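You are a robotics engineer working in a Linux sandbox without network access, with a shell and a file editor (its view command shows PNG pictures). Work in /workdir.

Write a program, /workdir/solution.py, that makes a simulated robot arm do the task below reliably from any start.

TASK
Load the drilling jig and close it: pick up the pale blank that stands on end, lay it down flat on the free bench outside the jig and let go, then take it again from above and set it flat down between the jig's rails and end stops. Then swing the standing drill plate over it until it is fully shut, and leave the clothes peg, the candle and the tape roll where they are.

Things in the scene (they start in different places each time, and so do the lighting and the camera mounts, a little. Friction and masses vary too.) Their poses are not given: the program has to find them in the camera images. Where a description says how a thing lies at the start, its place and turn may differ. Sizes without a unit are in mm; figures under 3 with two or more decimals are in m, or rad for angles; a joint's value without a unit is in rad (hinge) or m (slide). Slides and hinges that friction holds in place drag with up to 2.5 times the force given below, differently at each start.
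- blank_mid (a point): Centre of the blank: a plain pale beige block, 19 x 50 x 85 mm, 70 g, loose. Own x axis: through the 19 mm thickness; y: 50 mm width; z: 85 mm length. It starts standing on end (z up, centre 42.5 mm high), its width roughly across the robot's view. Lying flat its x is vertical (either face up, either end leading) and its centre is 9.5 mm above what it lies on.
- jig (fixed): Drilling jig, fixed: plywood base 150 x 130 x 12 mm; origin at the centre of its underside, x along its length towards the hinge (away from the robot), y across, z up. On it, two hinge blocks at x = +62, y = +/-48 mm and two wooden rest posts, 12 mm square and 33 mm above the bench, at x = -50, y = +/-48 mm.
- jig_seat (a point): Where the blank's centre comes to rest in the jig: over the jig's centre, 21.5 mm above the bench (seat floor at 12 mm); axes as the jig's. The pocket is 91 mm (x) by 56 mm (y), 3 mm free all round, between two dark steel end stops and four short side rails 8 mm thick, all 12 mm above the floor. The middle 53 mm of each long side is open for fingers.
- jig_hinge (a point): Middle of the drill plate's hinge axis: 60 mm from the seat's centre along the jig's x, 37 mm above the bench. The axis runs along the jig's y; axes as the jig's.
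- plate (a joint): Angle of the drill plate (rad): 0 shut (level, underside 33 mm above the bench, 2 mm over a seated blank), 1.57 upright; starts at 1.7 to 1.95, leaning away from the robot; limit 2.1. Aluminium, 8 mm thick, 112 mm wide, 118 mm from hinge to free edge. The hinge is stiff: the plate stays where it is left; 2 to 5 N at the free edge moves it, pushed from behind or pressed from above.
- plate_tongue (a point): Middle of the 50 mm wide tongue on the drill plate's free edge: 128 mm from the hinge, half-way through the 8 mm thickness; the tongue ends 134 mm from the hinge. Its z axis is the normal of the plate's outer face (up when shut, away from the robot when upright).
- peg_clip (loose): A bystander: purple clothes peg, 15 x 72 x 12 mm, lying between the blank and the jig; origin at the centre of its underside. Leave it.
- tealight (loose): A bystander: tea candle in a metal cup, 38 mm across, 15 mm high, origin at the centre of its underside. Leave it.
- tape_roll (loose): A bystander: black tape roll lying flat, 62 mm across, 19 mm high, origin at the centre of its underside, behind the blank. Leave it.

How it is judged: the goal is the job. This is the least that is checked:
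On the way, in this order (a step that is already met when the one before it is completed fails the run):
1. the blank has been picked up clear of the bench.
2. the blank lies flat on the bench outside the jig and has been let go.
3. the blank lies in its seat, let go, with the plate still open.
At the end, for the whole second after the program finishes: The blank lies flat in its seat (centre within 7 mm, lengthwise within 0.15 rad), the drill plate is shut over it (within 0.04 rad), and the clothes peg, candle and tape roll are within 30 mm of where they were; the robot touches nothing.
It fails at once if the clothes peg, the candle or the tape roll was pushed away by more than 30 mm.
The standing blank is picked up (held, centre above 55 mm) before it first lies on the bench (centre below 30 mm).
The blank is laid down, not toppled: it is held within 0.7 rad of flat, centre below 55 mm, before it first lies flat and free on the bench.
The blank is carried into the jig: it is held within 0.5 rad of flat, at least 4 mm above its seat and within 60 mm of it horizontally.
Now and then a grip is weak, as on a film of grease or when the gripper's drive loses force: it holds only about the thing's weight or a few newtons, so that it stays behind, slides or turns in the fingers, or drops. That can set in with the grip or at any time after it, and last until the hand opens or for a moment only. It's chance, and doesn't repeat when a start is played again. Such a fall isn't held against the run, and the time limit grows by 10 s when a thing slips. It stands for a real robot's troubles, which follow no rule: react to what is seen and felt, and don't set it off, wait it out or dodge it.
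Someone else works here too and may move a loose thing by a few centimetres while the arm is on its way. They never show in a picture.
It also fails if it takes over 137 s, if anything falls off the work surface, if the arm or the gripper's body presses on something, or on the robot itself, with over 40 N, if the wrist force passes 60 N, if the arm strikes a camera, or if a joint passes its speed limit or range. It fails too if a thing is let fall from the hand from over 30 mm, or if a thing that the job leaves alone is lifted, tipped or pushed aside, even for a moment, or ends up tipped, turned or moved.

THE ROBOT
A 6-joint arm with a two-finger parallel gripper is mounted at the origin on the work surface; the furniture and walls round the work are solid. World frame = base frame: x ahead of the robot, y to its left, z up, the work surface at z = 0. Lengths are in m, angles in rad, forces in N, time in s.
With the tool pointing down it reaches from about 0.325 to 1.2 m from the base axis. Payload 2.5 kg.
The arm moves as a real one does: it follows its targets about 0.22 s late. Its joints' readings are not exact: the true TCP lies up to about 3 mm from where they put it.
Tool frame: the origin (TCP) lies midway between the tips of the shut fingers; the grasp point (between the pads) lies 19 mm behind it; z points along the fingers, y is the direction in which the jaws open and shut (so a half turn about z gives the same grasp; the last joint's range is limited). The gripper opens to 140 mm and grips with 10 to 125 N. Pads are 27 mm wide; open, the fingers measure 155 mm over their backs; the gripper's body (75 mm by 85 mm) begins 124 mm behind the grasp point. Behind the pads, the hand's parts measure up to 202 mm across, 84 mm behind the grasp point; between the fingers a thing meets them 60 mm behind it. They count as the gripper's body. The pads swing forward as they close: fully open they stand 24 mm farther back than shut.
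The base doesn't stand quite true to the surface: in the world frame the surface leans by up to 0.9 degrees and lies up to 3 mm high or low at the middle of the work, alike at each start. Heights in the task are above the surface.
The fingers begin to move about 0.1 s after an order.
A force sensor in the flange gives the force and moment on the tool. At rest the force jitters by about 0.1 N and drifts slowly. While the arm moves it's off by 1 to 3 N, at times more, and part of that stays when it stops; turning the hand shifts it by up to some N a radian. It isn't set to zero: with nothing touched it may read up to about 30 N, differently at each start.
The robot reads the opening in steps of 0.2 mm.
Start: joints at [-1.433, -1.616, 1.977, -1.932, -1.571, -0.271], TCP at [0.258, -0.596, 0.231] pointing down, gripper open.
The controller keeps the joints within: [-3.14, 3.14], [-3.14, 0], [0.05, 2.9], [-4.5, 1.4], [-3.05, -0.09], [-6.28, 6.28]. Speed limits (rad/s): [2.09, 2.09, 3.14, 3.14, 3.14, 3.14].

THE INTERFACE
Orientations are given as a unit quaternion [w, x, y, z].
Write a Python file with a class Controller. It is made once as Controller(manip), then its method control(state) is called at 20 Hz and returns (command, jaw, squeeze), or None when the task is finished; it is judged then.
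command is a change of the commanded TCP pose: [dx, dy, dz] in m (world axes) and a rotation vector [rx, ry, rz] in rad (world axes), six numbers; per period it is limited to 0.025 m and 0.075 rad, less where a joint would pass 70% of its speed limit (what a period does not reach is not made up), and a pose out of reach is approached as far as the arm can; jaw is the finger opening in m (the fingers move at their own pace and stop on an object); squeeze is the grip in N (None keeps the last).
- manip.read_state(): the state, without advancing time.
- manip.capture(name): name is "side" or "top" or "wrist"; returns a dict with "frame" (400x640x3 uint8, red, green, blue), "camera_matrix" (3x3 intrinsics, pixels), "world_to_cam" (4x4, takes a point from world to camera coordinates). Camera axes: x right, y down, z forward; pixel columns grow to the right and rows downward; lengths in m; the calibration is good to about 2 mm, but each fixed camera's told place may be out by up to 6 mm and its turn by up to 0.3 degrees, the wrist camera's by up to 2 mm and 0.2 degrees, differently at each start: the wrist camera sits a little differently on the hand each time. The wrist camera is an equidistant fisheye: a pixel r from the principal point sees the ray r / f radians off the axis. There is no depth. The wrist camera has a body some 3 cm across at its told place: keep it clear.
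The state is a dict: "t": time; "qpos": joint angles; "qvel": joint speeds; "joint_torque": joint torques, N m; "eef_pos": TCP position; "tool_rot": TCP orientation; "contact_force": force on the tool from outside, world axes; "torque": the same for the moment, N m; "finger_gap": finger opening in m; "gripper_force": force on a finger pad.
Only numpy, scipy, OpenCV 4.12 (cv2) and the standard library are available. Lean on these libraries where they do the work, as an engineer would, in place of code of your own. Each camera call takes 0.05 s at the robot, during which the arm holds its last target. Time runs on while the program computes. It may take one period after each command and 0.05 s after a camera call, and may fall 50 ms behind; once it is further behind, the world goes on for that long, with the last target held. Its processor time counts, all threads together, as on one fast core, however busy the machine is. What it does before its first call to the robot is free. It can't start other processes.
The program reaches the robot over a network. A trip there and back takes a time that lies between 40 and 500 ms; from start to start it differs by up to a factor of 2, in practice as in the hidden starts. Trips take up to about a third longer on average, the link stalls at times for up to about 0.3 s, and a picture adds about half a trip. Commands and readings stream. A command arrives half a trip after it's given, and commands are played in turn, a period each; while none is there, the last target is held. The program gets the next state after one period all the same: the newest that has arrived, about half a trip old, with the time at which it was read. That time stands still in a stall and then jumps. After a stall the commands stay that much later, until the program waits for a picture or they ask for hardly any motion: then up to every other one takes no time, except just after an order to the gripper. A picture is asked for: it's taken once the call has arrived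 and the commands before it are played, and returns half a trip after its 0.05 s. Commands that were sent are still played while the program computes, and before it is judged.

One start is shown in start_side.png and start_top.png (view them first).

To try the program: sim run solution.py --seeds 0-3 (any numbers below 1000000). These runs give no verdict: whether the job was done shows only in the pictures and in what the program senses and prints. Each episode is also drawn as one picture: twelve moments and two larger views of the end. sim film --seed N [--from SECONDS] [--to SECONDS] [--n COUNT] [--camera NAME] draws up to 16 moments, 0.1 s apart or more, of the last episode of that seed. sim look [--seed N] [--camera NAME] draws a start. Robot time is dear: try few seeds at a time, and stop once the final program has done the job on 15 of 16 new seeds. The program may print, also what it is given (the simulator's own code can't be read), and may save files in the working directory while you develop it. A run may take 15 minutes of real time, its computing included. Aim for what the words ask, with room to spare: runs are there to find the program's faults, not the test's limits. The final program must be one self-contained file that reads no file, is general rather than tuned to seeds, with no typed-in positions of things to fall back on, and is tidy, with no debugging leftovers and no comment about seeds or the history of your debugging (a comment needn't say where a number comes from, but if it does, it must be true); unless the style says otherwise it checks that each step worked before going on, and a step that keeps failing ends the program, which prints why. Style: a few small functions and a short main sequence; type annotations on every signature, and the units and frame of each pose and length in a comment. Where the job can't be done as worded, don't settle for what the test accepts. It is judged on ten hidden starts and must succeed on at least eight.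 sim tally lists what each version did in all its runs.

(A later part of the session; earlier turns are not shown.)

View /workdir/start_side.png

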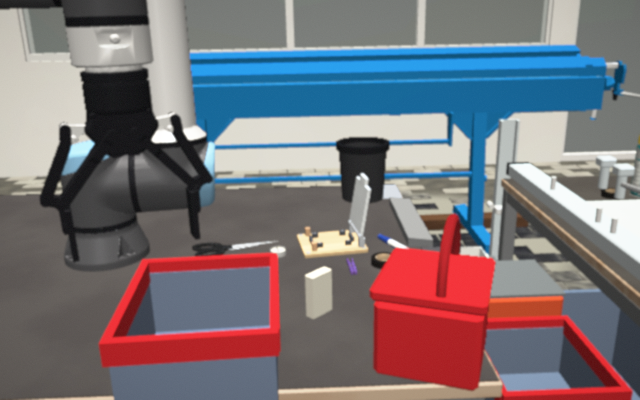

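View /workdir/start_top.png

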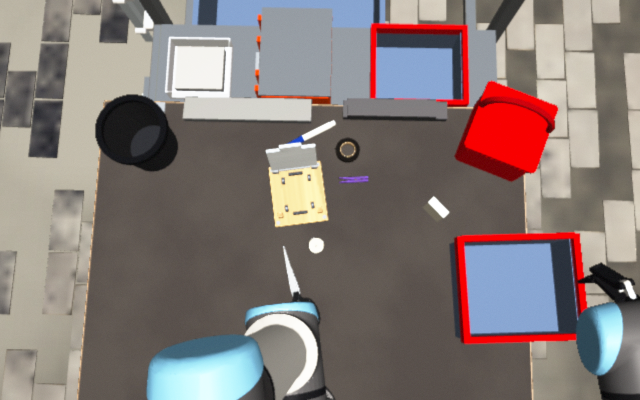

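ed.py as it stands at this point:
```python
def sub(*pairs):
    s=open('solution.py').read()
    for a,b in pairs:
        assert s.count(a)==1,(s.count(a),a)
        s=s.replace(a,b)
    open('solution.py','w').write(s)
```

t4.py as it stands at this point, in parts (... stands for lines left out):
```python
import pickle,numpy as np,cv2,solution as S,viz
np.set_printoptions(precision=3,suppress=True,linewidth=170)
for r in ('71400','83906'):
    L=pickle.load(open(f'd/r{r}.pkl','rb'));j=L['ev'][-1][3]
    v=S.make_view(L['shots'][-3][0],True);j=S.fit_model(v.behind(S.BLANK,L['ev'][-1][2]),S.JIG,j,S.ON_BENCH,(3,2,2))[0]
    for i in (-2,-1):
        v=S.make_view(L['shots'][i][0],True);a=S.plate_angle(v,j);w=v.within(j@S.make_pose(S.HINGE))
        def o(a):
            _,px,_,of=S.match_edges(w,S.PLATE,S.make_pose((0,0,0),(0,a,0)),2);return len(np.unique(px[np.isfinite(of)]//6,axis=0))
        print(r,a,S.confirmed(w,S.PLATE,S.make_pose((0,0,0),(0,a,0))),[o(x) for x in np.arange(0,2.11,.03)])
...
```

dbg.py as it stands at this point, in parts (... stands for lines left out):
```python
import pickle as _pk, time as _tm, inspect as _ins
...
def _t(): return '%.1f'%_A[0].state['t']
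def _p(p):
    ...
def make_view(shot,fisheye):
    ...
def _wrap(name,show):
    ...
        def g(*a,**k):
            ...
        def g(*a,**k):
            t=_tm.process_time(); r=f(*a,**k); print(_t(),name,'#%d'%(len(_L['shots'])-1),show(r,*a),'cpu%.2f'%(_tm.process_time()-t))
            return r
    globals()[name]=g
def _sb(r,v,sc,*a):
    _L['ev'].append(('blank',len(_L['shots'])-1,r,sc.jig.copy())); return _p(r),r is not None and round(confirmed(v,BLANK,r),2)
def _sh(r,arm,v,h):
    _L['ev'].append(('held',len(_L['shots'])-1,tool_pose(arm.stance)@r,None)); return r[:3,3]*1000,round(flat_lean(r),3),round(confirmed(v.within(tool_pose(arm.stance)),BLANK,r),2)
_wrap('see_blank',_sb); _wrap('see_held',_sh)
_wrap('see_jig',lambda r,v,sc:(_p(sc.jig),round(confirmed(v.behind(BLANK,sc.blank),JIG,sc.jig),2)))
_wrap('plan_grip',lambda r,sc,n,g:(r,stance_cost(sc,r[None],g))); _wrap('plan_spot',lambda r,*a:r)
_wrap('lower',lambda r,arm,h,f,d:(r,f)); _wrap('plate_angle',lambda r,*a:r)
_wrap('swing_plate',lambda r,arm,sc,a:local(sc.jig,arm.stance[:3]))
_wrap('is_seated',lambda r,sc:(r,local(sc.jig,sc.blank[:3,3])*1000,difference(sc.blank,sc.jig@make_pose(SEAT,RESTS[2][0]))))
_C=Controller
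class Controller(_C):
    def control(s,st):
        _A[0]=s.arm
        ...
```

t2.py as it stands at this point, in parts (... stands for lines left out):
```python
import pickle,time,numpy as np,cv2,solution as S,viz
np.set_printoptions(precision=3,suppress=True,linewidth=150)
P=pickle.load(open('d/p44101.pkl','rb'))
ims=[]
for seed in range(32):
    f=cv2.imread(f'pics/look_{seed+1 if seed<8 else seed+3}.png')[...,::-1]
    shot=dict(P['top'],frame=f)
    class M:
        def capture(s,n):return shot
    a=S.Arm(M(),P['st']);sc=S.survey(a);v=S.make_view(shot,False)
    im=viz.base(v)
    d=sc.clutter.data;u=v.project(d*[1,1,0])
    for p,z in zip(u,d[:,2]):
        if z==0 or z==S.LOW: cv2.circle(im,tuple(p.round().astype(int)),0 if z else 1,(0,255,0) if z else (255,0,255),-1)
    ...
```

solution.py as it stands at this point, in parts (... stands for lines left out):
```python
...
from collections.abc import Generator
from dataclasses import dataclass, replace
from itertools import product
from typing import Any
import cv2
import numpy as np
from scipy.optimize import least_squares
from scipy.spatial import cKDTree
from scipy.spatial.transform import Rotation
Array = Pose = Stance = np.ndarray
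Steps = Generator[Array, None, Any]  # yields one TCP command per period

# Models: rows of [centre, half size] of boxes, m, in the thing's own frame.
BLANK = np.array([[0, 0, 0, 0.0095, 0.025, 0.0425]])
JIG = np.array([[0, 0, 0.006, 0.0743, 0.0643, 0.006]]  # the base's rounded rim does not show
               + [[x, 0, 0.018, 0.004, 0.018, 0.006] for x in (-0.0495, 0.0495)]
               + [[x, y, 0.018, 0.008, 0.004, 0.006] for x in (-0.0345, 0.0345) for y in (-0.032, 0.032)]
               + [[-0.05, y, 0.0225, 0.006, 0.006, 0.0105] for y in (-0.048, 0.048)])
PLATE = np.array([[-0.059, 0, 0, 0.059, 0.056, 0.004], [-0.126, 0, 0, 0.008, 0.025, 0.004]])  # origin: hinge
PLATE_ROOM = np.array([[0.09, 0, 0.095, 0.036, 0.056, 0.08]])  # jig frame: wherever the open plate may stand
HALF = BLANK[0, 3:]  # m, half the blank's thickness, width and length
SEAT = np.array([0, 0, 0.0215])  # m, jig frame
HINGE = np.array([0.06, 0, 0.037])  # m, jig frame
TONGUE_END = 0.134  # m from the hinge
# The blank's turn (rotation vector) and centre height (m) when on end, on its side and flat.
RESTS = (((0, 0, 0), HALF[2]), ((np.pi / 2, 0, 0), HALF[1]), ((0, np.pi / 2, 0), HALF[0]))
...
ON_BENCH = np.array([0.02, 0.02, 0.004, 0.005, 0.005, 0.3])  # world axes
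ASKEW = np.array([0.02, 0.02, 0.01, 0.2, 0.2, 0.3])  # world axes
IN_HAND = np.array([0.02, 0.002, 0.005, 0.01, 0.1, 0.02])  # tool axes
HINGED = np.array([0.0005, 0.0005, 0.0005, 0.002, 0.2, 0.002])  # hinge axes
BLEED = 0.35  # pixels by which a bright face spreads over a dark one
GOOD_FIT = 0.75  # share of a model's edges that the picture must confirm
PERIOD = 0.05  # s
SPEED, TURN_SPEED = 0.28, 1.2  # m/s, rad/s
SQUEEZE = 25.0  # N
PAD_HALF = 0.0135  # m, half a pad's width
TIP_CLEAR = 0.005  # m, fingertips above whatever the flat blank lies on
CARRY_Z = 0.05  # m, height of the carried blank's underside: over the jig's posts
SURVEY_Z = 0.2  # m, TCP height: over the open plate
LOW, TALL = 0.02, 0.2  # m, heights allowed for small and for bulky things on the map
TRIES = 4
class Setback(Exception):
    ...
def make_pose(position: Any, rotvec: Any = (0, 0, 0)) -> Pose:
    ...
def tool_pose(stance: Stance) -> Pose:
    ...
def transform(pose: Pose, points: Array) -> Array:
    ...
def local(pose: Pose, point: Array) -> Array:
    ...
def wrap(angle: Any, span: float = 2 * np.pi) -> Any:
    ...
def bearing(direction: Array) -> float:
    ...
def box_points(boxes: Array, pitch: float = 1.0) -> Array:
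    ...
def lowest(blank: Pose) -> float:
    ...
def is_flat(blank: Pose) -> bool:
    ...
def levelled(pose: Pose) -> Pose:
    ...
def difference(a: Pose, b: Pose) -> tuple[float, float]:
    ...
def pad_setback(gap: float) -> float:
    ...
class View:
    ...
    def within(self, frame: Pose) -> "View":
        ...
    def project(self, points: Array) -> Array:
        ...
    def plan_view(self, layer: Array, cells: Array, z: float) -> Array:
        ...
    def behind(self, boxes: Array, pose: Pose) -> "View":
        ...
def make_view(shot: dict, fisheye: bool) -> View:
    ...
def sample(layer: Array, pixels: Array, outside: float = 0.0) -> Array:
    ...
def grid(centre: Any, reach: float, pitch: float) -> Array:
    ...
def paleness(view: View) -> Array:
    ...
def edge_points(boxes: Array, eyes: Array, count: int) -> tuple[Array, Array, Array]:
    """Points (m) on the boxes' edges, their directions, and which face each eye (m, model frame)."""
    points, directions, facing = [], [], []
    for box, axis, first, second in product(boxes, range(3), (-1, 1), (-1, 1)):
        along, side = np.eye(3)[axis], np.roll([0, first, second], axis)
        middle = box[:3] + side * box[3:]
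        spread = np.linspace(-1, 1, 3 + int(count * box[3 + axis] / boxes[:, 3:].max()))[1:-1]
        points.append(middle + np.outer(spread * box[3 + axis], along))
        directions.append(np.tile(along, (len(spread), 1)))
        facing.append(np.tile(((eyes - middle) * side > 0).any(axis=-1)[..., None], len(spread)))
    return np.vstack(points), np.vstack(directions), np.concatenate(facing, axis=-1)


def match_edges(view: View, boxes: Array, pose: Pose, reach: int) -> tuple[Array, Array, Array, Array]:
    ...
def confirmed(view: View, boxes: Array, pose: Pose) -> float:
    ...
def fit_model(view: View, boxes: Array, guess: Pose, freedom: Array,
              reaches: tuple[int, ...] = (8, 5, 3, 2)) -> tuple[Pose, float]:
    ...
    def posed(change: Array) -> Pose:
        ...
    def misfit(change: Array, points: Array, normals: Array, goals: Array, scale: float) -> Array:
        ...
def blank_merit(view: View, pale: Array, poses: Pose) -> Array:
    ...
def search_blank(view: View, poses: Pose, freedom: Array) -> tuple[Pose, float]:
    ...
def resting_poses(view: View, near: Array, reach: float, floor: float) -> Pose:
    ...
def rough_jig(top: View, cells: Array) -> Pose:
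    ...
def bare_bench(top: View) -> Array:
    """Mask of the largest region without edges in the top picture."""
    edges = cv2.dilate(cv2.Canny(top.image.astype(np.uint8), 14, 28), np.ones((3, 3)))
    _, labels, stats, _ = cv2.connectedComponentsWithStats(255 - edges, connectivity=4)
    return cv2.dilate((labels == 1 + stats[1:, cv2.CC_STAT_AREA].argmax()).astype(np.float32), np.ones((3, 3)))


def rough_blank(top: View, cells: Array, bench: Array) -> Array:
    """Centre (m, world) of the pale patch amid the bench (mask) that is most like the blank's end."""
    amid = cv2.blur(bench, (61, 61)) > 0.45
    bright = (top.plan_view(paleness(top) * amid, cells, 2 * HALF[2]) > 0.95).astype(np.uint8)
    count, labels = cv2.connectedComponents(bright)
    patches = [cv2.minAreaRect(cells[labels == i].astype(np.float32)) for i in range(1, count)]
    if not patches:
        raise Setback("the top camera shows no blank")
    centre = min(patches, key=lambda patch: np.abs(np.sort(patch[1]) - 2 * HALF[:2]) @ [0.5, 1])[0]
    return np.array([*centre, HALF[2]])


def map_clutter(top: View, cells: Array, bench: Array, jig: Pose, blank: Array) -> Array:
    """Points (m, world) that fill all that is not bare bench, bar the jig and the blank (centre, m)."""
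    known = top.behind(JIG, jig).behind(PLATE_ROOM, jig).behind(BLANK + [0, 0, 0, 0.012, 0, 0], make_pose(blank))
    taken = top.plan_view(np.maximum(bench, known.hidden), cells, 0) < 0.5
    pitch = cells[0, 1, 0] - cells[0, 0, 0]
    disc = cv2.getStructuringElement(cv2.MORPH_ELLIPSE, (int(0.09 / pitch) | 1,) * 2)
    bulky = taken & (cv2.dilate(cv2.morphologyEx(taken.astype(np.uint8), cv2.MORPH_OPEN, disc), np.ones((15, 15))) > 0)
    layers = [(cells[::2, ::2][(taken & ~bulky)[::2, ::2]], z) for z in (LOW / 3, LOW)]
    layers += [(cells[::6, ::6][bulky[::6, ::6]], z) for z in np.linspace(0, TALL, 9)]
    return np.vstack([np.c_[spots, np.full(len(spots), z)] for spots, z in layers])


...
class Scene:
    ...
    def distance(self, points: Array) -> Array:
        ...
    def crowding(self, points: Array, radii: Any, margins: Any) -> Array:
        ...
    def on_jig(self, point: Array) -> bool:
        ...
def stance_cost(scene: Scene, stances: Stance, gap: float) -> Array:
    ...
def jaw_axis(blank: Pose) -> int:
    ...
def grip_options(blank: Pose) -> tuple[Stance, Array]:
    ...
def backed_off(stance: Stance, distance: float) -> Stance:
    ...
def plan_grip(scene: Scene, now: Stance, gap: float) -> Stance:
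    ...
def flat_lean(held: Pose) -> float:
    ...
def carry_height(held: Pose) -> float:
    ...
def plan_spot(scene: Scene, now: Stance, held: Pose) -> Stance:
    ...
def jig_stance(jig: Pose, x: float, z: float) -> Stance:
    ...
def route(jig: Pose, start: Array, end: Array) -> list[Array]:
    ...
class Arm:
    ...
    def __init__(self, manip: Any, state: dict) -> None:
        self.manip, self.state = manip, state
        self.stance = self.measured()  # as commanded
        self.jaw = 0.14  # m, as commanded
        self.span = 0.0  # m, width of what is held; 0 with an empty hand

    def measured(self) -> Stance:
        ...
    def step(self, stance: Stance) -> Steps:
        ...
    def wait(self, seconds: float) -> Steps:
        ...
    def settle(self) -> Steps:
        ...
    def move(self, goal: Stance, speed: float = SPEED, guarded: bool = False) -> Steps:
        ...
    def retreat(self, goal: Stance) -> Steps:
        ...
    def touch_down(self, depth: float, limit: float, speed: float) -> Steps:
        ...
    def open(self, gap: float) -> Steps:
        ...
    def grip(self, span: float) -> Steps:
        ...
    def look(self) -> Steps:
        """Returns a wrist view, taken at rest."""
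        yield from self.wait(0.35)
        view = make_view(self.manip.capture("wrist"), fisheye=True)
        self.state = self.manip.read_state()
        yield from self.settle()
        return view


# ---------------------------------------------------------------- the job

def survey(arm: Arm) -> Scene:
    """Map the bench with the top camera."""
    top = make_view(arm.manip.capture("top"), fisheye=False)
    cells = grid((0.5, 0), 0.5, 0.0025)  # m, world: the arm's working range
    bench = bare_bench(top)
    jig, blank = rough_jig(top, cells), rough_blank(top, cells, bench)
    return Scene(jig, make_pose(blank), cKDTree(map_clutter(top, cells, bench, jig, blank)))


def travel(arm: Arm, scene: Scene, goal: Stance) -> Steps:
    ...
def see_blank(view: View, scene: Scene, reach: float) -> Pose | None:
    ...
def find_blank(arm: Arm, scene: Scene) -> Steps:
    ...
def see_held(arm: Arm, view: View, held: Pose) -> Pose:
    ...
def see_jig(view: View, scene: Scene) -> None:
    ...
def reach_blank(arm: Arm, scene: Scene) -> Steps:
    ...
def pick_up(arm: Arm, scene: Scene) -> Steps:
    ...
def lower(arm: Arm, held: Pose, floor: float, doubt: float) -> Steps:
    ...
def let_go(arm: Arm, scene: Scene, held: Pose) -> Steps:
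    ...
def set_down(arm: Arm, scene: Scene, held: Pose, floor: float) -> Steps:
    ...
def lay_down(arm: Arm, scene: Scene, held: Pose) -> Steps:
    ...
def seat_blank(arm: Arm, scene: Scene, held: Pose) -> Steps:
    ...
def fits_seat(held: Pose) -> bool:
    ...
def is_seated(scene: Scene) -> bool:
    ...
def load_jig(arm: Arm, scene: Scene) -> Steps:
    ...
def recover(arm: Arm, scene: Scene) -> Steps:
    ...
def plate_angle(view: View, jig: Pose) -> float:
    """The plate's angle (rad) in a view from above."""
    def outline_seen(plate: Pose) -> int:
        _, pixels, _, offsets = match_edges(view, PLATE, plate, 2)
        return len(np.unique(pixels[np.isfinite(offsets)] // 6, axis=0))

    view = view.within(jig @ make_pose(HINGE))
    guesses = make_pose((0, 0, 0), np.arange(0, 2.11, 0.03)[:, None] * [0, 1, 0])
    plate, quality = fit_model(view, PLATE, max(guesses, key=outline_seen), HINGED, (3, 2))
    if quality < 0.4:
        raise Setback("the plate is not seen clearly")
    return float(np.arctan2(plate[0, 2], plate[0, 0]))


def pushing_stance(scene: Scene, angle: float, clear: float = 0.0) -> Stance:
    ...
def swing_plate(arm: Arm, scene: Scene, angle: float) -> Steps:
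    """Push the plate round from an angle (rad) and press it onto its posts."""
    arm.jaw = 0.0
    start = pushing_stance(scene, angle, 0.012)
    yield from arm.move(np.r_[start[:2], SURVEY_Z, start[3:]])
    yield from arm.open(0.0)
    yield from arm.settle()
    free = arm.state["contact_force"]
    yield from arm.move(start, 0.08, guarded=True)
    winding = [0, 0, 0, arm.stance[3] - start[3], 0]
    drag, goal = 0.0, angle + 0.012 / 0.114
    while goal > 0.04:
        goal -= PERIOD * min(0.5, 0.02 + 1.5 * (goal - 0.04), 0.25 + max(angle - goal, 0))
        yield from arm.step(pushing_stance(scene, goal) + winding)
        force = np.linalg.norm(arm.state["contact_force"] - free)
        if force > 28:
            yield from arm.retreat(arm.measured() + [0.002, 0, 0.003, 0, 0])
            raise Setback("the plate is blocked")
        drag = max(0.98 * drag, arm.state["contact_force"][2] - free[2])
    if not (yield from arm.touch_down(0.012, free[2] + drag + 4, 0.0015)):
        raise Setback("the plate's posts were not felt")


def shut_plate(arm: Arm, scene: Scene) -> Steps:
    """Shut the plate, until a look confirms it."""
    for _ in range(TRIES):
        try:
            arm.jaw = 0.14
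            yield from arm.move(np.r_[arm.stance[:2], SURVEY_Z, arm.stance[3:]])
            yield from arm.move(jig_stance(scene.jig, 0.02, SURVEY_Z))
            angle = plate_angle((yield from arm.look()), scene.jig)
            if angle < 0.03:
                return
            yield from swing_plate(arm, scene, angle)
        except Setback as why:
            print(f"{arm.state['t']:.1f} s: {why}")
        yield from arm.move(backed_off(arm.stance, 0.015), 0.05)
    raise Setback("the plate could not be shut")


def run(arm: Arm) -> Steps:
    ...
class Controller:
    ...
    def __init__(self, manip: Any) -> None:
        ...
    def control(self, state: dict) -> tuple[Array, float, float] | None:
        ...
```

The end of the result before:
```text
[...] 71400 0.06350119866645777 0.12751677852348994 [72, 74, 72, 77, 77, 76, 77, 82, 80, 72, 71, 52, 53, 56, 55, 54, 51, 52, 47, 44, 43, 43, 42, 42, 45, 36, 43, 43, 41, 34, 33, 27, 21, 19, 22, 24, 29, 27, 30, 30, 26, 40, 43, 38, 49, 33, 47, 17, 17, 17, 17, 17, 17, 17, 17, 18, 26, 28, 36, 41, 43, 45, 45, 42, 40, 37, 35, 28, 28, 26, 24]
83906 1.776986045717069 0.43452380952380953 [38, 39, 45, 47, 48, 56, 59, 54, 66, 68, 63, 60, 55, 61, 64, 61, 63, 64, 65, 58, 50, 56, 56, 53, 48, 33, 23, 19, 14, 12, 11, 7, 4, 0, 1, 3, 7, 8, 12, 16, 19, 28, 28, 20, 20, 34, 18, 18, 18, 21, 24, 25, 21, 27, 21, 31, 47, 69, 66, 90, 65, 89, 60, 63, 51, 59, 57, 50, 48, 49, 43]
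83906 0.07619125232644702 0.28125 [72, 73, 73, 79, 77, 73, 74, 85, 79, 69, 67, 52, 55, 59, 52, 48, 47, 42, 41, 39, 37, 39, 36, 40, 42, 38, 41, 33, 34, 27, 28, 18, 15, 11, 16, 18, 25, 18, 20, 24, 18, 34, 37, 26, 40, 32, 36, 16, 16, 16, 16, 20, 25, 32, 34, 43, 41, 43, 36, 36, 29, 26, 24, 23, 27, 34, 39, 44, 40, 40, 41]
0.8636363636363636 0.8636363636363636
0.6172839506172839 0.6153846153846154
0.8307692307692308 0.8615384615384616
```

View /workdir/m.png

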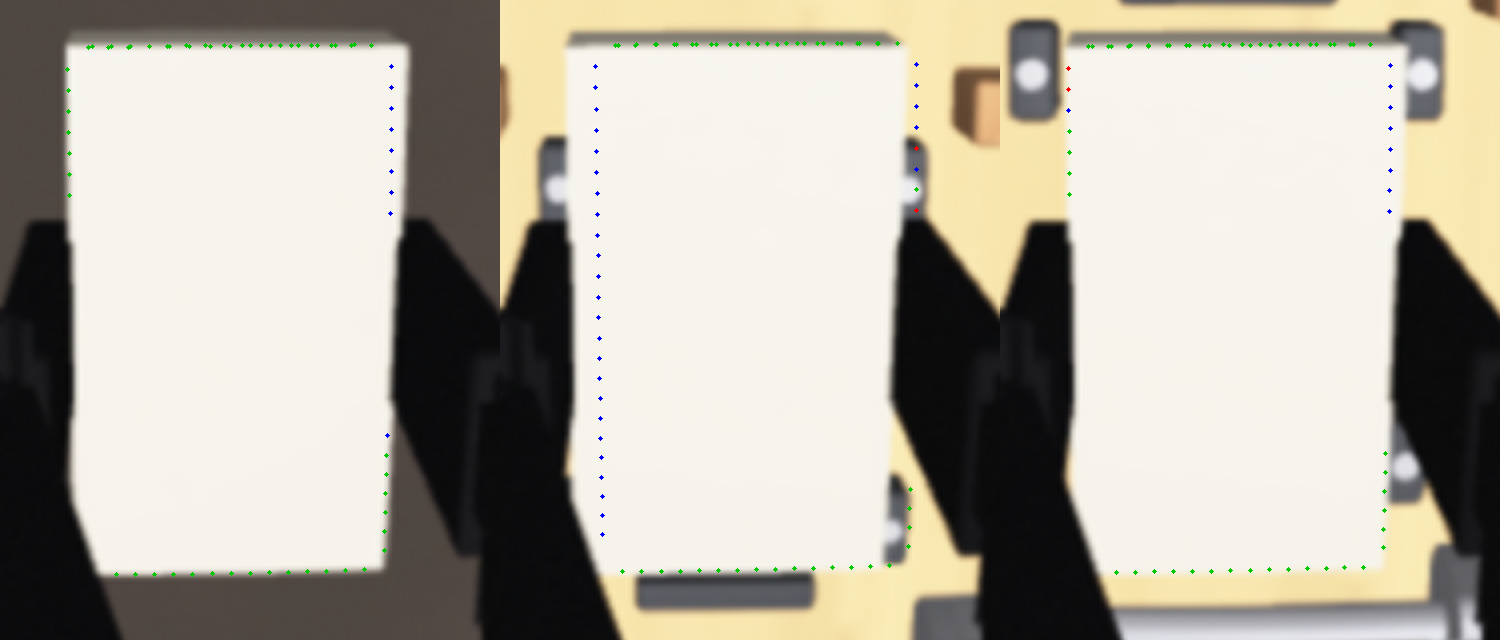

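```bash
cd /workdir; python3 - <<'E'
from ed import sub
sub(('''    """Points (m) on the boxes' edges, their directions, and which face each eye (m, model frame)."""
''','''    """Points (m) on the boxes' edges, their directions, and which show from each eye (m, model frame)."""
    thin = 0 if boxes is JIG else 0.015  # rad: a narrower face of a pale thing is too dim to show its far edge
'''),
('''        facing.append(np.tile(((eyes - middle) * side > 0).any(axis=-1)[..., None], len(spread)))
''','''        depths = 2 * (np.abs(side) @ box[3:] - box[3:])  # of the two faces that meet in this edge
        widths = depths * side * (eyes - middle) / np.sum((eyes - middle) ** 2, axis=-1, keepdims=True)
        facing.append(np.tile((widths > thin).any(axis=-1)[..., None], len(spread)))
'''),
('''        yield from self.wait(0.35)
        view = make_view(self.manip.capture("wrist"), fisheye=True)
        self.state = self.manip.read_state()
        yield from self.settle()
        return view
''','''        yield from self.wait(0.35)
        shot = self.manip.capture("wrist")
        self.state = self.manip.read_state()
        yield from self.settle()
        error = shot["world_to_cam"] @ tool_pose(self.stance) @ self.mount - np.eye(4)
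        if np.abs(error[:3, 3]).max() > 4e-4 or np.abs(error).max() > 2e-3:  # it was still moving
            shot = self.manip.capture("wrist")
        return make_view(shot, fisheye=True)
'''),
('''        self.jaw = 0.14  # m, as commanded
''','''        self.mount = np.linalg.inv(manip.capture("wrist")["world_to_cam"] @ tool_pose(self.stance))  # tool frame
        self.jaw = 0.14  # m, as commanded
'''),
)
E
cat > t4.py <<'E'
import pickle,numpy as np,cv2,solution as S,viz
np.set_printoptions(precision=4,suppress=True,linewidth=170)
ims=[]
for r in ('71400','83906'):
    L=pickle.load(open(f'd/r{r}.pkl','rb'));j=L['ev'][-1][3]
    v=S.make_view(L['shots'][-3][0],True);j=S.fit_model(v.behind(S.BLANK,L['ev'][-1][2]),S.JIG,j,S.ON_BENCH,(3,2,2))[0];print(j)
    for i in (-2,-1):
        v=S.make_view(L['shots'][i][0],True)
        print(S.fit_model(v,S.JIG[:1],j,S.ON_BENCH,(3,2,2)))
        w=v.within(j@S.make_pose(S.HINGE));a=0 if i==-1 else 1.9 if r=='71400' else 1.777
        h=S.make_pose((0,0,0),(0,a,0))
        p,px,n,o=S.match_edges(w,S.PLATE,h,2);im=viz.base(v,3)
        for u,k in zip(px,o): cv2.circle(im,tuple(((u+.5)*3).astype(int)),2,(0,200,0) if abs(k)<1 else (0,0,255) if np.isfinite(k) else (255,0,0),-1)
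        ims.append(im[250:1000,790:1230])
cv2.imwrite('m.png',np.hstack(ims))
E
OMP_NUM_THREADS=1 python3 t4.py
```

View /workdir/m.png

```text
[[ 0.9805  0.1964 -0.005   0.5455]
 [-0.1964  0.9805  0.0001  0.1658]
 [ 0.0049  0.0009  1.     -0.0023]
 [ 0.      0.      0.      1.    ]]
(array([[ 0.9809,  0.1942, -0.0051,  0.5459],
       [-0.1942,  0.981 ,  0.0001,  0.1659],
       [ 0.005 ,  0.0009,  1.    , -0.0039],
       [ 0.    ,  0.    ,  0.    ,  1.    ]]), 0.7717391304347826)
(array([[ 0.9808,  0.195 , -0.0058,  0.5462],
       [-0.195 ,  0.9808,  0.0003,  0.1659],
       [ 0.0057,  0.0008,  1.    , -0.0035],
       [ 0.    ,  0.    ,  0.    ,  1.    ]]), 0.9021739130434783)
[[ 0.9755 -0.22   -0.0039  0.5763]
 [ 0.22    0.9755  0.0009  0.2051]
 [ 0.0036 -0.0017  1.     -0.0033]
 [ 0.      0.      0.      1.    ]]
(array([[ 0.9751, -0.2218, -0.0039,  0.5767],
       [ 0.2218,  0.9751,  0.0008,  0.2055],
       [ 0.0036, -0.0016,  1.    , -0.0041],
       [ 0.    ,  0.    ,  0.    ,  1.    ]]), 0.7717391304347826)
(array([[ 0.975 , -0.2221, -0.0044,  0.5765],
       [ 0.2221,  0.975 ,  0.0011,  0.2054],
       [ 0.0041, -0.0021,  1.    , -0.0034],
       [ 0.    ,  0.    ,  0.    ,  1.    ]]), 0.967391304347826)
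```

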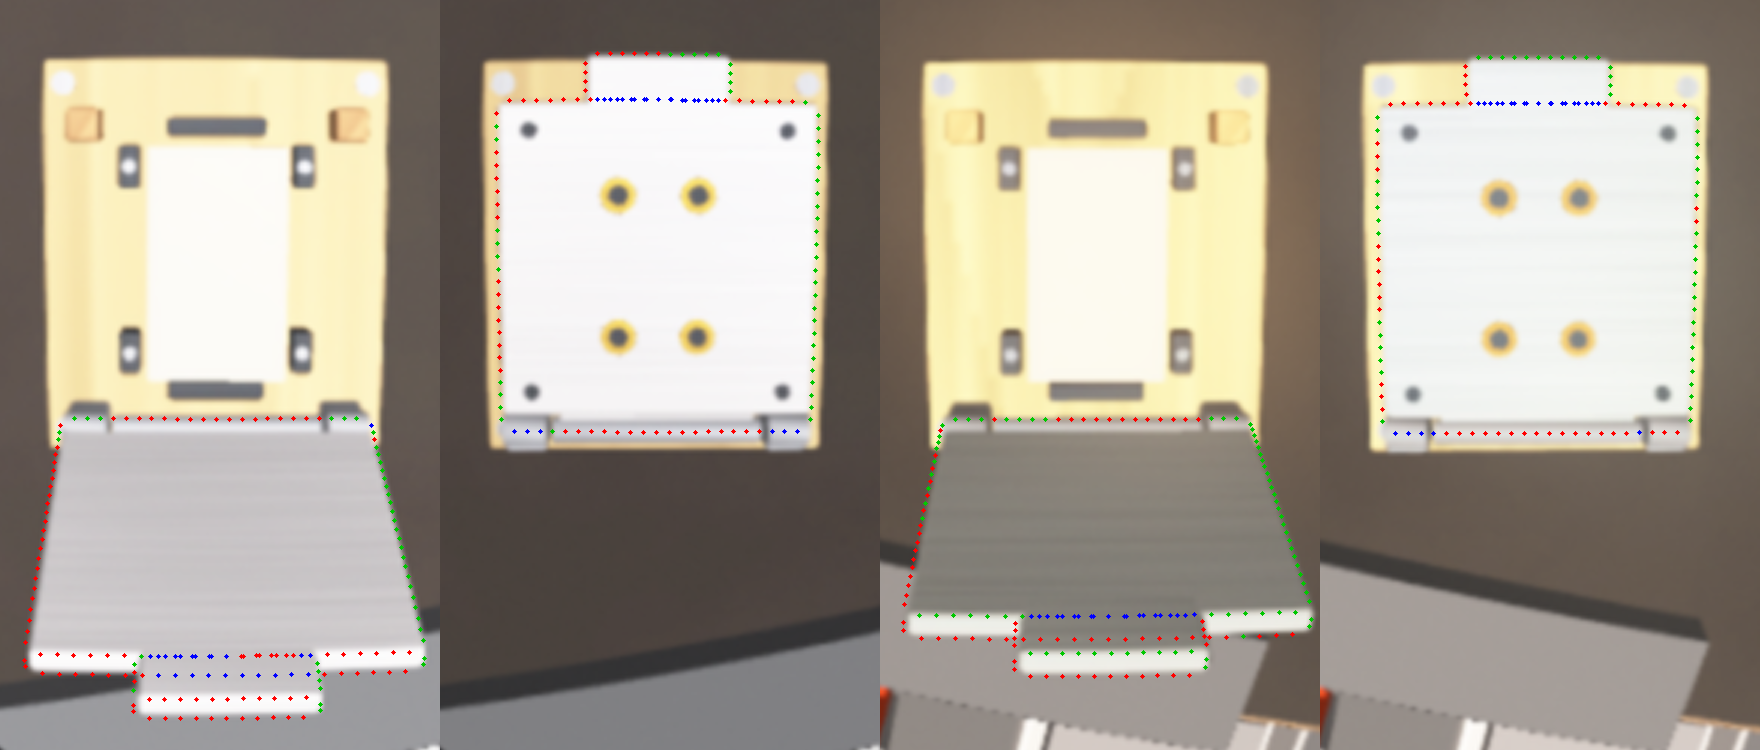

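```bash
cd /workdir; python3 - <<'E'
from ed import sub
s=open('solution.py').read()
a=s.index('def shut_plate');b=s.index('def run(')
sub((s[a:b],'''def see_plate(arm: Arm, scene: Scene, x: float) -> Steps:
    """Returns the plate's angle (rad), seen with the open hand high over x (m, jig frame)."""
    arm.jaw = 0.14
    yield from arm.move(np.r_[arm.stance[:2], SURVEY_Z, arm.stance[3:]])
    yield from arm.move(jig_stance(scene.jig, x, SURVEY_Z))
    view = yield from arm.look()
    return plate_angle(view, fit_model(view, JIG[:1], scene.jig, ON_BENCH / 10, (3, 2))[0])


def shut_plate(arm: Arm, scene: Scene) -> Steps:
    """Shut the plate, until both touch and a look from beyond the hinge confirm it."""
    angle, pressed = None, False
    for _ in range(TRIES):
        try:
            if angle is None:
                angle = yield from see_plate(arm, scene, 0.02)
            if not pressed:
                yield from swing_plate(arm, scene, angle)
                pressed = True
                yield from arm.move(backed_off(arm.stance, 0.01), 0.05)
            angle = yield from see_plate(arm, scene, 0.12)
            if angle < 0.05:
                return
            pressed = False
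            raise Setback(f"the plate still stands at {angle:.2f} rad")
        except Setback as why:
            print(f"{arm.state['t']:.1f} s: {why}")
            angle = None
    raise Setback("the plate could not be shut")


'''),
("PLATE = np.array([[-0.059, 0, 0, 0.059, 0.056, 0.004], [-0.126, 0, 0, 0.008, 0.025, 0.004]])  # origin: hinge",
 "PLATE = np.array([[-0.061, 0, 0, 0.056, 0.055, 0.004],  # origin: the hinge; less its bevels\n                  [-0.125, 0, 0, 0.008, 0.024, 0.004]])"),
("if quality < 0.4:","if quality < 0.3:"),
('''        raise Setback("the plate's posts were not felt")
''','''        raise Setback("the plate's posts were not felt")
    if arm.stance[2] > pushing_stance(scene, 0.035)[2]:
        raise Setback("the plate stopped above its posts")
'''),
("while goal > 0.04:","while goal > 0.045:"),("1.5 * (goal - 0.04)","1.5 * (goal - 0.045)"),
("touch_down(0.012, free","touch_down(0.014, free"),
)
s=open('dbg.py').read()
s=s.replace("_wrap('plate_angle',lambda r,*a:r)","_wrap('plate_angle',lambda r,v,j:(r,confirmed(v.within(j@make_pose(HINGE)),PLATE,make_pose((0,0,0),(0,r,0)))))")
s=s.replace("_wrap('plan_grip',lambda r,sc,n,g:(r,stance_cost(sc,r[None],g)))","_wrap('pick_up',lambda r,arm,sc:arm.stance)")
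s=s.replace("print(_t(),name,'#%d'","(name=='is_seated' and not a[0].on_jig(a[0].blank[:3,3])) or print(_t(),name,'#%d'")
open('dbg.py','w').write(s)
E
python3 - <<'E'
import pickle,numpy as np,solution as S
for r in ('71400','83906'):
    L=pickle.load(open(f'd/r{r}.pkl','rb'));j=L['ev'][-1][3]
    v=S.make_view(L['shots'][-3][0],True);j=S.fit_model(v.behind(S.BLANK,L['ev'][-1][2]),S.JIG,j,S.ON_BENCH,(3,2,2))[0]
    for i in (-2,-1):
        v=S.make_view(L['shots'][i][0],True);k=S.fit_model(v,S.JIG[:1],j,S.ON_BENCH/10,(3,2))[0];a=S.plate_angle(v,k)
        print(a,S.confirmed(v.within(k@S.make_pose(S.HINGE)),S.PLATE,S.make_pose((0,0,0),(0,a,0))))
E
sed -i 's/^def survey(/def survey(/' solution.py; python3 - <<'E'
import pickle,numpy as np,cv2,solution as S
P=pickle.load(open('d/p44101.pkl','rb'));f=cv2.imread('pics/look_26.png')[...,::-1]
top=S.make_view(dict(P['top'],frame=f),False);cells=S.grid((.5,0),.5,.0025);b=S.bare_bench(top)
br=(top.plan_view(S.paleness(top)*(cv2.blur(b,(61,61))>.45),cells,.085)>.95).astype(np.uint8)
n,l=cv2.connectedComponents(br)
for i in range(1,n): print(cv2.minAreaRect(cells[l==i].astype(np.float32)))
E
```

```text
1.8956938989783962 0.6257309941520468
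0.015543748938987873 0.7890625
1.7571194867250441 0.4853801169590643
0.043353013535805174 0.7734375
((0.6159712076187134, -0.24439425766468048), (0.026311716064810753, 0.0638059675693512), 15.25510311126709)
((0.4312499761581421, -0.04999999329447746), (0.03249999135732651, 0.0299999937415123), 0.0)
((0.6877500414848328, -0.0017499849200248718), (0.01229836419224739, 0.08161646872758865), 26.565032958984375)
((0.36000001430511475, 0.06749998778104782), (0.10119287669658661, 0.01739252544939518), 18.43492889404297)
((0.612500011920929, 0.11499999463558197), (0.005000002682209015, 0.034999966621398926), 90.0)
((0.5824999809265137, 0.11999999731779099), (0.0, 0.0), 0.0)
((0.5402793884277344, 0.13563238084316254), (0.01708327606320381, 0.047995880246162415), 77.47122192382812)
((0.5113414525985718, 0.14957314729690552), (0.03533810377120972, 0.02098197117447853), 83.65982055664062)
((0.5087499618530273, 0.1850000023841858), (0.002499997615814209, 0.0), 180.0)
((0.5215000510215759, 0.2405000478029251), (0.006708210799843073, 0.006708203814923763), 63.43495178222656)
```

```bash
cd /workdir; python3 - <<'E'
from ed import sub
s=open('solution.py').read()
a=s.index('def rough_blank');b=s.index('def map_clutter')
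sub((s[a:b],'''def rough_blank(top: View, cells: Array, bench: Array) -> Array:
    """Centre (m, world) of the uncovered pale patch amid the bench (mask) most like the blank's end."""
    amid = cv2.blur(bench, (61, 61)) > 0.45
    bright = top.plan_view(paleness(top) * amid, cells, 2 * HALF[2]) > 0.95
    covered = top.plan_view(top.hidden, cells, 2 * HALF[2]) > 0
    count, labels = cv2.connectedComponents(bright.astype(np.uint8))
    patches = [cv2.minAreaRect(cells[labels == i].astype(np.float32))
               for i in set(range(1, count)) - set(labels[covered])]
    if not patches:
        raise Setback("the top camera shows no blank")
    centre = min(patches, key=lambda patch: np.abs(np.sort(patch[1]) - 2.1 * HALF[:2]) @ [0.7, 1])[0]
    return np.array([*centre, HALF[2]])


'''),
("def map_clutter(top: View, cells: Array, bench: Array, jig: Pose, blank: Array)","def map_clutter(top: View, cells: Array, bench: Array)"),
('''    """Points (m, world) that fill all that is not bare bench, bar the jig and the blank (centre, m)."""
    known = top.behind(JIG, jig).behind(PLATE_ROOM, jig).behind(BLANK + [0, 0, 0, 0.012, 0, 0], make_pose(blank))
    taken = top.plan_view(np.maximum(bench, known.hidden), cells, 0) < 0.5
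''','''    """Points (m, world) that fill all that is neither bare bench (mask) nor covered by a known thing."""
    taken = top.plan_view(np.maximum(bench, top.hidden), cells, 0) < 0.5
'''),
('''    bench = bare_bench(top)
    jig, blank = rough_jig(top, cells), rough_blank(top, cells, bench)
    return Scene(jig, make_pose(blank), cKDTree(map_clutter(top, cells, bench, jig, blank)))
''','''    bench, jig = bare_bench(top), rough_jig(top, cells)
    top = top.behind(JIG, jig).behind(PLATE_ROOM, jig)
    blank = make_pose(rough_blank(top, cells, bench))
    top = top.behind(BLANK + [0, 0, 0, 0.012, 0, 0], blank)  # widened, since its turn is not known yet
    return Scene(jig, blank, cKDTree(map_clutter(top, cells, bench)))
'''))
E
sed -i "s/def capture(s,n):return shot/def capture(s,n):return shot if n=='top' else P[n]/" t2.py; OMP_NUM_THREADS=1 python3 t2.py | cut -c1-60 | awk '{printf "%s | ", $0} NR%2==0{print ""}'
cat solution.py dbg.py > dev.py; sim run dev.py --seeds 23,31,14,24
```

```text
0 [0.55  0.166] [ 0.512 -0.063  0.031 -0.123 -0.611] [ 0.481 | 1 [0.602 0.234] [ 0.534 -0.19   0.031 -0.342 -0.698] [ 0.378 | 
2 [0.539 0.225] [ 0.538 -0.169  0.031 -0.305 -0.611] [ 0.389 | 3 [0.542 0.101] [ 0.506 -0.124  0.031 -0.241 -0.698] [ 0.654 | 
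4 [0.434 0.181] [ 0.478 -0.031  0.031 -0.064 -0.698] [ 0.486 | 5 [0.395 0.241] [ 0.434 -0.098  0.031  2.919  0.785] [ 0.624 | 
6 [0.515 0.164] [ 0.529 -0.244  0.031  2.71  -0.524] [ 0.372 | 7 [0.524 0.238] [ 0.551 -0.115  0.031 -0.206 -0.611] [0.528  | 
8 [0.452 0.243] [ 0.489 -0.213  0.031  2.731  0.698] [ 0.48  | 9 [0.54  0.197] [ 0.58  -0.144  0.031  2.898 -0.524] [ 0.35  | 
10 [0.488 0.196] [ 0.443 -0.192  0.031  2.734  0.785] [ 0.51 | 11 [0.371 0.261] [ 0.464 -0.161  0.031  2.808  0.698] [ 0.42 | 
12 [0.437 0.293] [ 0.521 -0.064  0.031 -0.122 -0.611] [0.529 | 13 [0.592 0.213] [ 0.457 -0.156  0.031  2.813  0.785] [ 0.47 | 
14 [0.425 0.23 ] [ 0.388 -0.24   0.031  2.588  0.436] [ 0.33 | 15 [0.472 0.274] [ 0.538 -0.198  0.031 -0.353 -0.611] [0.515 | 
16 [0.559 0.169] [ 0.449 -0.082  0.031  2.961  0.785] [ 0.53 | 17 [0.552 0.066] [ 0.495 -0.269  0.031 -0.498 -0.524] [ 0.39 | 
18 [0.542 0.189] [ 0.42  -0.196  0.031  2.705  0.785] [ 0.47 | 19 [0.532 0.225] [ 0.517 -0.036  0.031 -0.07  -0.698] [ 0.35 | 
20 [0.521 0.224] [ 0.427 -0.113  0.031  2.883  0.785] [ 0.52 | 21 [0.509 0.202] [ 0.559 -0.193  0.031 -0.332 -0.611] [ 0.60 | 
22 [0.556 0.143] [ 0.517 -0.062  0.031 -0.119 -0.611] [ 0.52 | 23 [0.589 0.189] [ 0.612 -0.243  0.031  2.764 -0.698] [ 0.47 | 
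24 [0.534 0.1  ] [ 0.569 -0.094  0.031  2.978 -0.436] [ 0.52 | 25 [0.501 0.127] [ 0.52  -0.088  0.031 -0.168 -0.611] [ 0.54 | 
26 [0.528 0.084] [ 0.428 -0.112  0.031  2.887  0.785] [ 0.42 | 27 [0.486 0.176] [ 0.455 -0.122  0.031  2.879  0.785] [ 0.44 | 
28 [0.416 0.214] [ 0.562 -0.125  0.031 -0.219 -0.524] [ 0.35 | 29 [0.482 0.218] [ 0.553 -0.166  0.031  2.85  -0.524] [ 0.36 | 
30 [0.603 0.182] [ 0.638 -0.102  0.031  2.983 -0.524] [0.41  | 31 [0.556 0.213] [ 0.518 -0.31   0.031 -0.54  -0.436] [ 0.34 | 
seed 23: ran (76.3 s, 0.96 s of it while the program computed)
  peaks (forces smoothed over 0.04 s; joint_speed as a share of its limit): {'wrist_N': 31.54, 'joint_speed': 0.45}; upsets: ['blank was moved 27 mm at 3.3 s']
  printed:
    4.4 see_blank #1 ('[ 623.7778 -271.1628   47.2515] up=[-0.  0.  1.] yaw=1.626', 1.0) cpu0.25
    8.8 see_blank #2 ('[ 624.0858 -270.2772   43.5389] up=[0.003 0.001 1.   ] yaw=1.629', 0.99) cpu0.05
    13.2 see_blank #3 ('[ 623.7393 -270.0108   43.7455] up=[0.005 0.    1.   ] yaw=1.619', 1.0) cpu0.05
    15.9 see_held #4 (array([10.8937,  0.8746, -5.4864]), 0.802, 0.98) cpu0.02
    15.9 pick_up [ 0.6205 -0.2705  0.0812  3.2001 -0.7854]
    15.9 plan_spot #4 [ 0.462  -0.2088  0.0818  4.5091  0.8025] cpu0.09
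    20.7 see_held #5 (array([10.8937,  0.8746, -5.4864]), 0.802, 0.74) cpu0.01
    28.9 lower (-0.0007016536635111696, 0.001194619316008838)
    32.4 see_blank #6 ('[ 466.7843 -196.1349   10.2855] up=[-1.     0.    -0.003] yaw=2.933', 1.0) cpu0.05
    36.0 see_blank #7 ('[ 466.4834 -197.3876    8.0537] up=[-1.    -0.    -0.001] yaw=2.933', 1.0) cpu0.37
    38.9 see_held #8 (array([-1.5665,  0.8661, -3.0402]), -0.016, 0.98) cpu0.02
    38.9 pick_up [ 0.4668 -0.1961  0.0552  4.5041  0.    ]
    41.8 see_held #9 (array([-1.5665,  0.8661, -3.0402]), -0.016, 0.98) cpu0.01
    41.8 see_jig #9 ('[562.0722 158.725   -1.5479] up=[0.001 0.001 1.   ] yaw=1.414', 0.95) cpu0.10
    45.1 see_held #10 (array([-1.5665,  0.8661, -3.0402]), -0.016, 0.96) cpu0.02
    45.1 see_jig #10 ('[562.1091 158.8098  -2.5248] up=[-0.006  0.001  1.   ] yaw=1.415', 0.87) cpu0.10
    50.5 lower (0.009685131610246658, np.float64(0.009475179999573745))
    53.0 see_blank #11 ('[562.9187 158.7964  20.0365] up=[-1.    -0.     0.001] yaw=-1.723', 0.93) cpu0.04
    53.0 is_seated #11 (True, array([ 0.6574,  0.1415, 22.5658]), (0.0012602121482135219, 0.006337692933062679)) cpu0.00
    56.2 plate_angle #12 (1.8555550280707527, 0.5555555555555556) cpu0.17
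    70.5 swing_plate [-0.0401 -0.      0.0406]
    74.0 plate_angle #13 (0.009347426099396167, 0.8359375) cpu0.18
    Done: the blank is seated and the plate is shut.
    d/r25738.pkl
seed 31: ran (76.93 s, 0.84 s of it while the program computed)
  peaks (forces smoothed over 0.04 s; joint_speed as a share of its limit): {'wrist_N': 29.55, 'joint_speed': 0.4}; upsets: ['blank was moved 18 mm at 7.0 s']
  printed:
    4.0 see_blank #1 ('[ 469.075  -333.5589   46.1827] up=[-0.  0.  1.] yaw=1.789', 1.0) cpu0.05
    8.1 see_blank #2 ('[ 472.5437 -313.7185   39.921 ] up=[-0.002 -0.004  1.   ] yaw=1.773', 1.0) cpu0.32
    10.9 see_blank #3 ('[ 472.0101 -313.8382   39.7786] up=[-0.002 -0.006  1.   ] yaw=1.792', 1.0) cpu0.04
    15.3 see_blank #4 ('[ 471.689  -313.4002   39.8177] up=[-0.001 -0.007  1.   ] yaw=1.758', 1.0) cpu0.05
    18.0 see_held #5 (array([-11.0962,   1.8163,  -6.0159]), -0.88, 0.98) cpu0.02
    18.0 pick_up [ 0.4764 -0.3128  0.0833  3.3627  0.6981]
    18.0 plan_spot #5 [ 0.4508 -0.1891  0.0831  1.0065 -0.8795] cpu0.10
    24.2 see_held #6 (array([-11.0962,   1.8163,  -6.0159]), -0.88, 0.98) cpu0.02
    30.5 lower (-0.00019501611556346603, -0.0028782518123164694)
    34.1 see_blank #7 ('[ 455.9276 -178.2044    8.5198] up=[1.    0.001 0.   ] yaw=-0.574', 1.0) cpu0.05
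    37.7 see_blank #8 ('[ 456.2893 -177.4996    6.1714] up=[1.    0.    0.001] yaw=-0.573', 1.0) cpu0.06
    40.5 see_held #9 (array([-0.9061,  2.1818, -3.7886]), -0.001, 1.0) cpu0.02
    40.5 pick_up [ 0.4559 -0.1782  0.0554  0.9966  0.    ]
    43.3 see_held #10 (array([-0.9061,  2.1818, -3.7886]), -0.001, 0.98) cpu0.01
    43.3 see_jig #10 ('[557.5925 193.9238  -4.1116] up=[-0.006 -0.     1.   ] yaw=1.576', 0.89) cpu0.10
    46.6 see_held #11 (array([-0.9061,  2.1818, -3.7886]), -0.001, 1.0) cpu0.02
    46.6 see_jig #11 ('[557.6881 193.959   -3.9025] up=[-0.004 -0.001  1.   ] yaw=1.578', 0.83) cpu0.11
    51.8 lower (0.008944137337079553, np.float64(0.00809753486545234))
    54.3 see_blank #12 ('[558.5323 194.2804  20.1538] up=[ 1.  0. -0.] yaw=-1.570', 0.99) cpu0.05
    54.3 is_seated #12 (True, array([ 0.7568,  0.2839, 24.0597]), (0.0026842755253017876, 0.007540286333188313)) cpu0.00
    57.4 plate_angle #13 (1.842333047263614, 0.4269005847953216) cpu0.17
    71.1 swing_plate [-0.0396 -0.      0.0419]
    74.6 plate_angle #14 (0.019294872492917076, 0.8203125) cpu0.14
    Done: the blank is seated and the plate is shut.
    d/r11746.pkl
seed 14: stopped at 137.01 s: out of time (137.01 s, 1.43 s of it while the program computed)
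  peaks (forces smoothed over 0.04 s; joint_speed as a share of its limit): {'wrist_N': 17.07, 'joint_speed': 0.46}
  printed:
    3.8 see_blank #1 ('[ 384.7239 -250.2468   45.0101] up=[-0.  0.  1.] yaw=1.414', 0.98) cpu0.05
    7.6 see_blank #2 ('[ 383.8628 -249.319    39.2652] up=[0.002 0.001 1.   ] yaw=-1.734', 1.0) cpu0.32
    11.9 see_blank #3 ('[ 383.2714 -249.2899   39.3853] up=[0.    0.002 1.   ] yaw=-1.732', 1.0) cpu0.04
    14.4 see_held #4 (array([-10.6058,   0.8745,  -4.9275]), -0.777, 1.0) cpu0.01
    14.4 pick_up [ 0.3874 -0.2499  0.0817  2.9784  0.7854]
    14.4 plan_spot #4 [ 0.3973 -0.1834  0.0817  1.1458 -0.7775] cpu0.10
    19.5 see_held #5 (array([-11.6159,   1.2445,  -3.6485]), -0.756, 0.86) cpu0.02
    27.2 lower (-0.004434328190832959, -0.003178546253580876)
    30.6 see_blank #6 ('[ 402.3726 -173.1018    9.1733] up=[-1.    -0.001  0.003] yaw=2.711', 1.0) cpu0.05
    34.0 see_blank #7 ('[ 403.0122 -170.9672    5.2309] up=[-1.    -0.001  0.001] yaw=2.711', 1.0) cpu0.04
    36.1 see_blank #8 ('[ 402.5222 -172.772     9.2836] up=[-1.    -0.001  0.002] yaw=2.712', 1.0) cpu0.05
    38.8 see_blank #9 ('[ 402.942  -171.1336    5.2956] up=[-1.    -0.     0.001] yaw=2.710', 1.0) cpu0.05
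    41.0 see_blank #10 ('[ 402.4948 -172.8408    9.3494] up=[-1.    -0.001  0.002] yaw=2.711', 1.0) cpu0.06
    43.9 see_blank #11 ('[ 402.9168 -171.1783    5.3482] up=[-1.    -0.     0.001] yaw=2.710', 1.0) cpu0.05
    46.0 see_blank #12 ('[ 402.4807 -172.834     9.3493] up=[-1.    -0.001  0.002] yaw=2.712', 1.0) cpu0.04
    48.9 see_blank #13 ('[ 402.9098 -171.1918    5.3605] up=[-1.    -0.     0.001] yaw=2.710', 1.0) cpu0.04
    49.6 s: the blank could not be reached
    53.0 see_blank #14 ('[ 403.38   -172.5334   10.3279] up=[-1.  0.  0.] yaw=2.715', 1.0) cpu0.05
    55.0 see_blank #15 ('[ 402.5047 -172.9313    9.1209] up=[-1.    -0.001  0.001] yaw=2.713', 1.0) cpu0.04
    58.4 see_blank #16 ('[ 402.9072 -171.2159    5.3928] up=[-1.    -0.001  0.001] yaw=2.711', 1.0) cpu0.05
    60.5 see_blank #17 ('[ 402.4706 -172.8479    9.3057] up=[-1.    -0.001  0.002] yaw=2.712', 1.0) cpu0.04
    63.3 see_blank #18 ('[ 402.8893 -171.2114    5.3637] up=[-1.    -0.     0.001] yaw=2.711', 1.0) cpu0.05
    65.6 see_blank #19 ('[ 402.4563 -172.8579    9.3298] up=[-1.    -0.001  0.002] yaw=2.712', 1.0) cpu0.04
    68.3 see_blank #20 ('[ 402.894  -171.2049    5.3517] up=[-1.    -0.     0.001] yaw=2.711', 1.0) cpu0.06
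    70.5 see_blank #21 ('[ 402.4633 -172.8416    9.3224] up=[-1.    -0.001  0.002] yaw=2.712', 1.0) cpu0.05
    73.3 see_blank #22 ('[ 402.893 -171.205    5.355] up=[-1.    -0.     0.001] yaw=2.710', 1.0) cpu0.04
    74.0 s: the blank could not be reached
    77.4 see_blank #23 ('[ 403.3549 -172.5602   10.3001] up=[-1.  0.  0.] yaw=2.715', 1.0) cpu0.05
    79.3 see_blank #24 ('[ 402.5133 -172.9106    9.1729] up=[-1.    -0.001  0.001] yaw=2.713', 1.0) cpu0.05
    82.6 see_blank #25 ('[ 402.9044 -171.2366    5.4604] up=[-1.    -0.001  0.001] yaw=2.712', 1.0) cpu0.05
    84.9 see_blank #26 ('[ 402.4714 -172.845     9.3068] up=[-1.    -0.001  0.002] yaw=2.712', 1.0) cpu0.05
    87.7 see_blank #27 ('[ 402.8926 -171.2139    5.3753] up=[-1.    -0.     0.001] yaw=2.711', 1.0) cpu0.04
    89.8 see_blank #28 ('[ 402.4616 -172.8342    9.2854] up=[-1.    -0.001  0.002] yaw=2.712', 1.0) cpu0.05
    92.6 see_blank #29 ('[ 402.893  -171.2027    5.3528] up=[-1.    -0.     0.001] yaw=2.710', 1.0) cpu0.04
    94.8 see_blank #30 ('[ 402.4599 -172.8605    9.3626] up=[-1.    -0.001  0.002] yaw=2.712', 1.0) cpu0.04
    97.5 see_blank #31 ('[ 402.8948 -171.2057    5.3677] up=[-1.    -0.     0.001] yaw=2.711', 1.0) cpu0.05
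    98.3 s: the blank could not be reached
    101.8 see_blank #32 ('[ 403.368  -172.5507   10.3515] up=[-1.  0.  0.] yaw=2.715', 1.0) cpu0.05
    103.7 see_blank #33 ('[ 402.5072 -172.9106    9.0961] up=[-1.    -0.001  0.001] yaw=2.713', 1.0) cpu0.05
    107.0 see_blank #34 ('[ 402.8975 -171.2257    5.4136] up=[-1.    -0.001  0.001] yaw=2.711', 1.0) cpu0.04
    109.2 see_blank #35 ('[ 402.4633 -172.8303    9.2601] up=[-1.    -0.001  0.002] yaw=2.712', 1.0) cpu0.04
    111.9 see_blank #36 ('[ 402.8908 -171.1983    5.3484] up=[-1.    -0.     0.001] yaw=2.711', 1.0) cpu0.05
    114.0 see_blank #37 ('[ 402.4606 -172.8471    9.3506] up=[-1.    -0.001  0.002] yaw=2.712', 1.0) cpu0.04
    116.8 see_blank #38 ('[ 402.8929 -171.2117    5.373 ] up=[-1.    -0.     0.001] yaw=2.711', 1.0) cpu0.04
    118.9 see_blank #39 ('[ 402.4628 -172.8541    9.3606] up=[-1.    -0.001  0.002] yaw=2.712', 1.0) cpu0.05
    121.7 see_blank #40 ('[ 402.8882 -171.2129    5.3758] up=[-1.    -0.     0.001] yaw=2.711', 1.0) cpu0.05
    122.4 s: the blank could not be reached
    125.8 see_blank #41 ('[ 403.3621 -172.5565   10.3613] up=[-1.  0.  0.] yaw=2.715', 1.0) cpu0.04
    127.7 see_blank #42 ('[ 402.5158 -172.8731    9.0459] up=[-1.    -0.001  0.001] yaw=2.713', 1.0) cpu0.05
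    d/r85280.pkl
    131.1 see_blank #43 ('[ 402.8994 -171.2194    5.4594] up=[-1.    -0.001  0.001] yaw=2.712', 1.0) cpu0.05
    133.6 see_held #44 (array([-2.5143,  1.2184, -0.177 ]), -0.04, 0.96) cpu0.30
    133.6 pick_up [ 0.4025 -0.1729  0.0566  1.1419  0.    ]
seed 24: ran (69.85 s, 0.89 s of it while the program computed)
  peaks (forces smoothed over 0.04 s; joint_speed as a share of its limit): {'wrist_N': 26.55, 'joint_speed': 0.38}; upsets: ['blank was moved 35 mm at 3.2 s']
  printed:
    4.2 see_blank #1 ('[ 521.7764 -114.2825   42.1049] up=[0. 0. 1.] yaw=-1.783', 1.0) cpu0.29
    8.7 see_blank #2 ('[ 516.5878 -112.5671   41.7994] up=[0. 0. 1.] yaw=-1.775', 1.0) cpu0.05
    12.5 see_blank #3 ('[ 516.0553 -112.6886   40.732 ] up=[-0. -0.  1.] yaw=-1.776', 1.0) cpu0.04
    14.8 see_held #4 (array([ 9.5555, -1.0931, -4.4337]), 1.035, 1.0) cpu0.01
    14.8 pick_up [ 0.5226 -0.1138  0.0857 -0.204  -0.5236]
    14.8 plan_spot #4 [ 0.5037 -0.0745  0.087   1.6286  1.035 ] cpu0.10
    19.7 see_held #5 (array([ 9.8822, -1.1128, -4.9829]), 1.028, 0.98) cpu0.02
    27.5 lower (-0.0034278522671132797, -0.001770792690883781)
    30.8 see_blank #6 ('[504.8757 -86.335    5.7547] up=[-1.     0.001  0.   ] yaw=0.057', 1.0) cpu0.05
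    33.9 see_blank #7 ('[504.6669 -85.881    5.1568] up=[-1.  0.  0.] yaw=0.057', 1.0) cpu0.04
    36.1 see_held #8 (array([-0.3292, -0.96  , -5.7533]), 0.006, 0.98) cpu0.02
    36.1 pick_up [ 0.5049 -0.0863  0.0536  1.6278  0.    ]
    39.7 see_held #9 (array([-0.3292, -0.96  , -5.7533]), 0.006, 0.85) cpu0.02
    39.7 see_jig #9 ('[505.8538  96.6659  -4.9634] up=[-0.004 -0.     1.   ] yaw=1.595', 0.95) cpu0.10
    42.6 see_held #10 (array([-0.3292, -0.96  , -5.7533]), 0.006, 0.98) cpu0.01
    42.6 see_jig #10 ('[505.81    96.7503  -4.7211] up=[-0.004 -0.001  1.   ] yaw=1.595', 0.83) cpu0.10
    47.6 lower (0.00748898124252771, np.float64(0.007278915697339733))
    49.9 see_blank #11 ('[506.1477  96.8526  18.035 ] up=[-1.    -0.     0.001] yaw=-1.551', 0.9) cpu0.05
    49.9 is_seated #11 (True, array([ 0.2396,  0.0795, 22.7574]), (0.0012825135516515167, 0.005458514112030352)) cpu0.00
    52.1 plate_angle #12 (1.7851717124925028, 0.49122807017543857) cpu0.16
    64.6 swing_plate [-0.0397 -0.0001  0.0422]
    67.9 plate_angle #13 (0.02514144896785353, 0.78125) cpu0.14
    Done: the blank is seated and the plate is shut.
    d/r1380.pkl
seed 14 drawn, picture: /workdir/pics/film_9_14.png
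seed 23 drawn, picture: /workdir/pics/film_9_23.png
seed 24 drawn, picture: /workdir/pics/film_9_24.png
seed 31 drawn, picture: /workdir/pics/film_9_31.png
4 run
```

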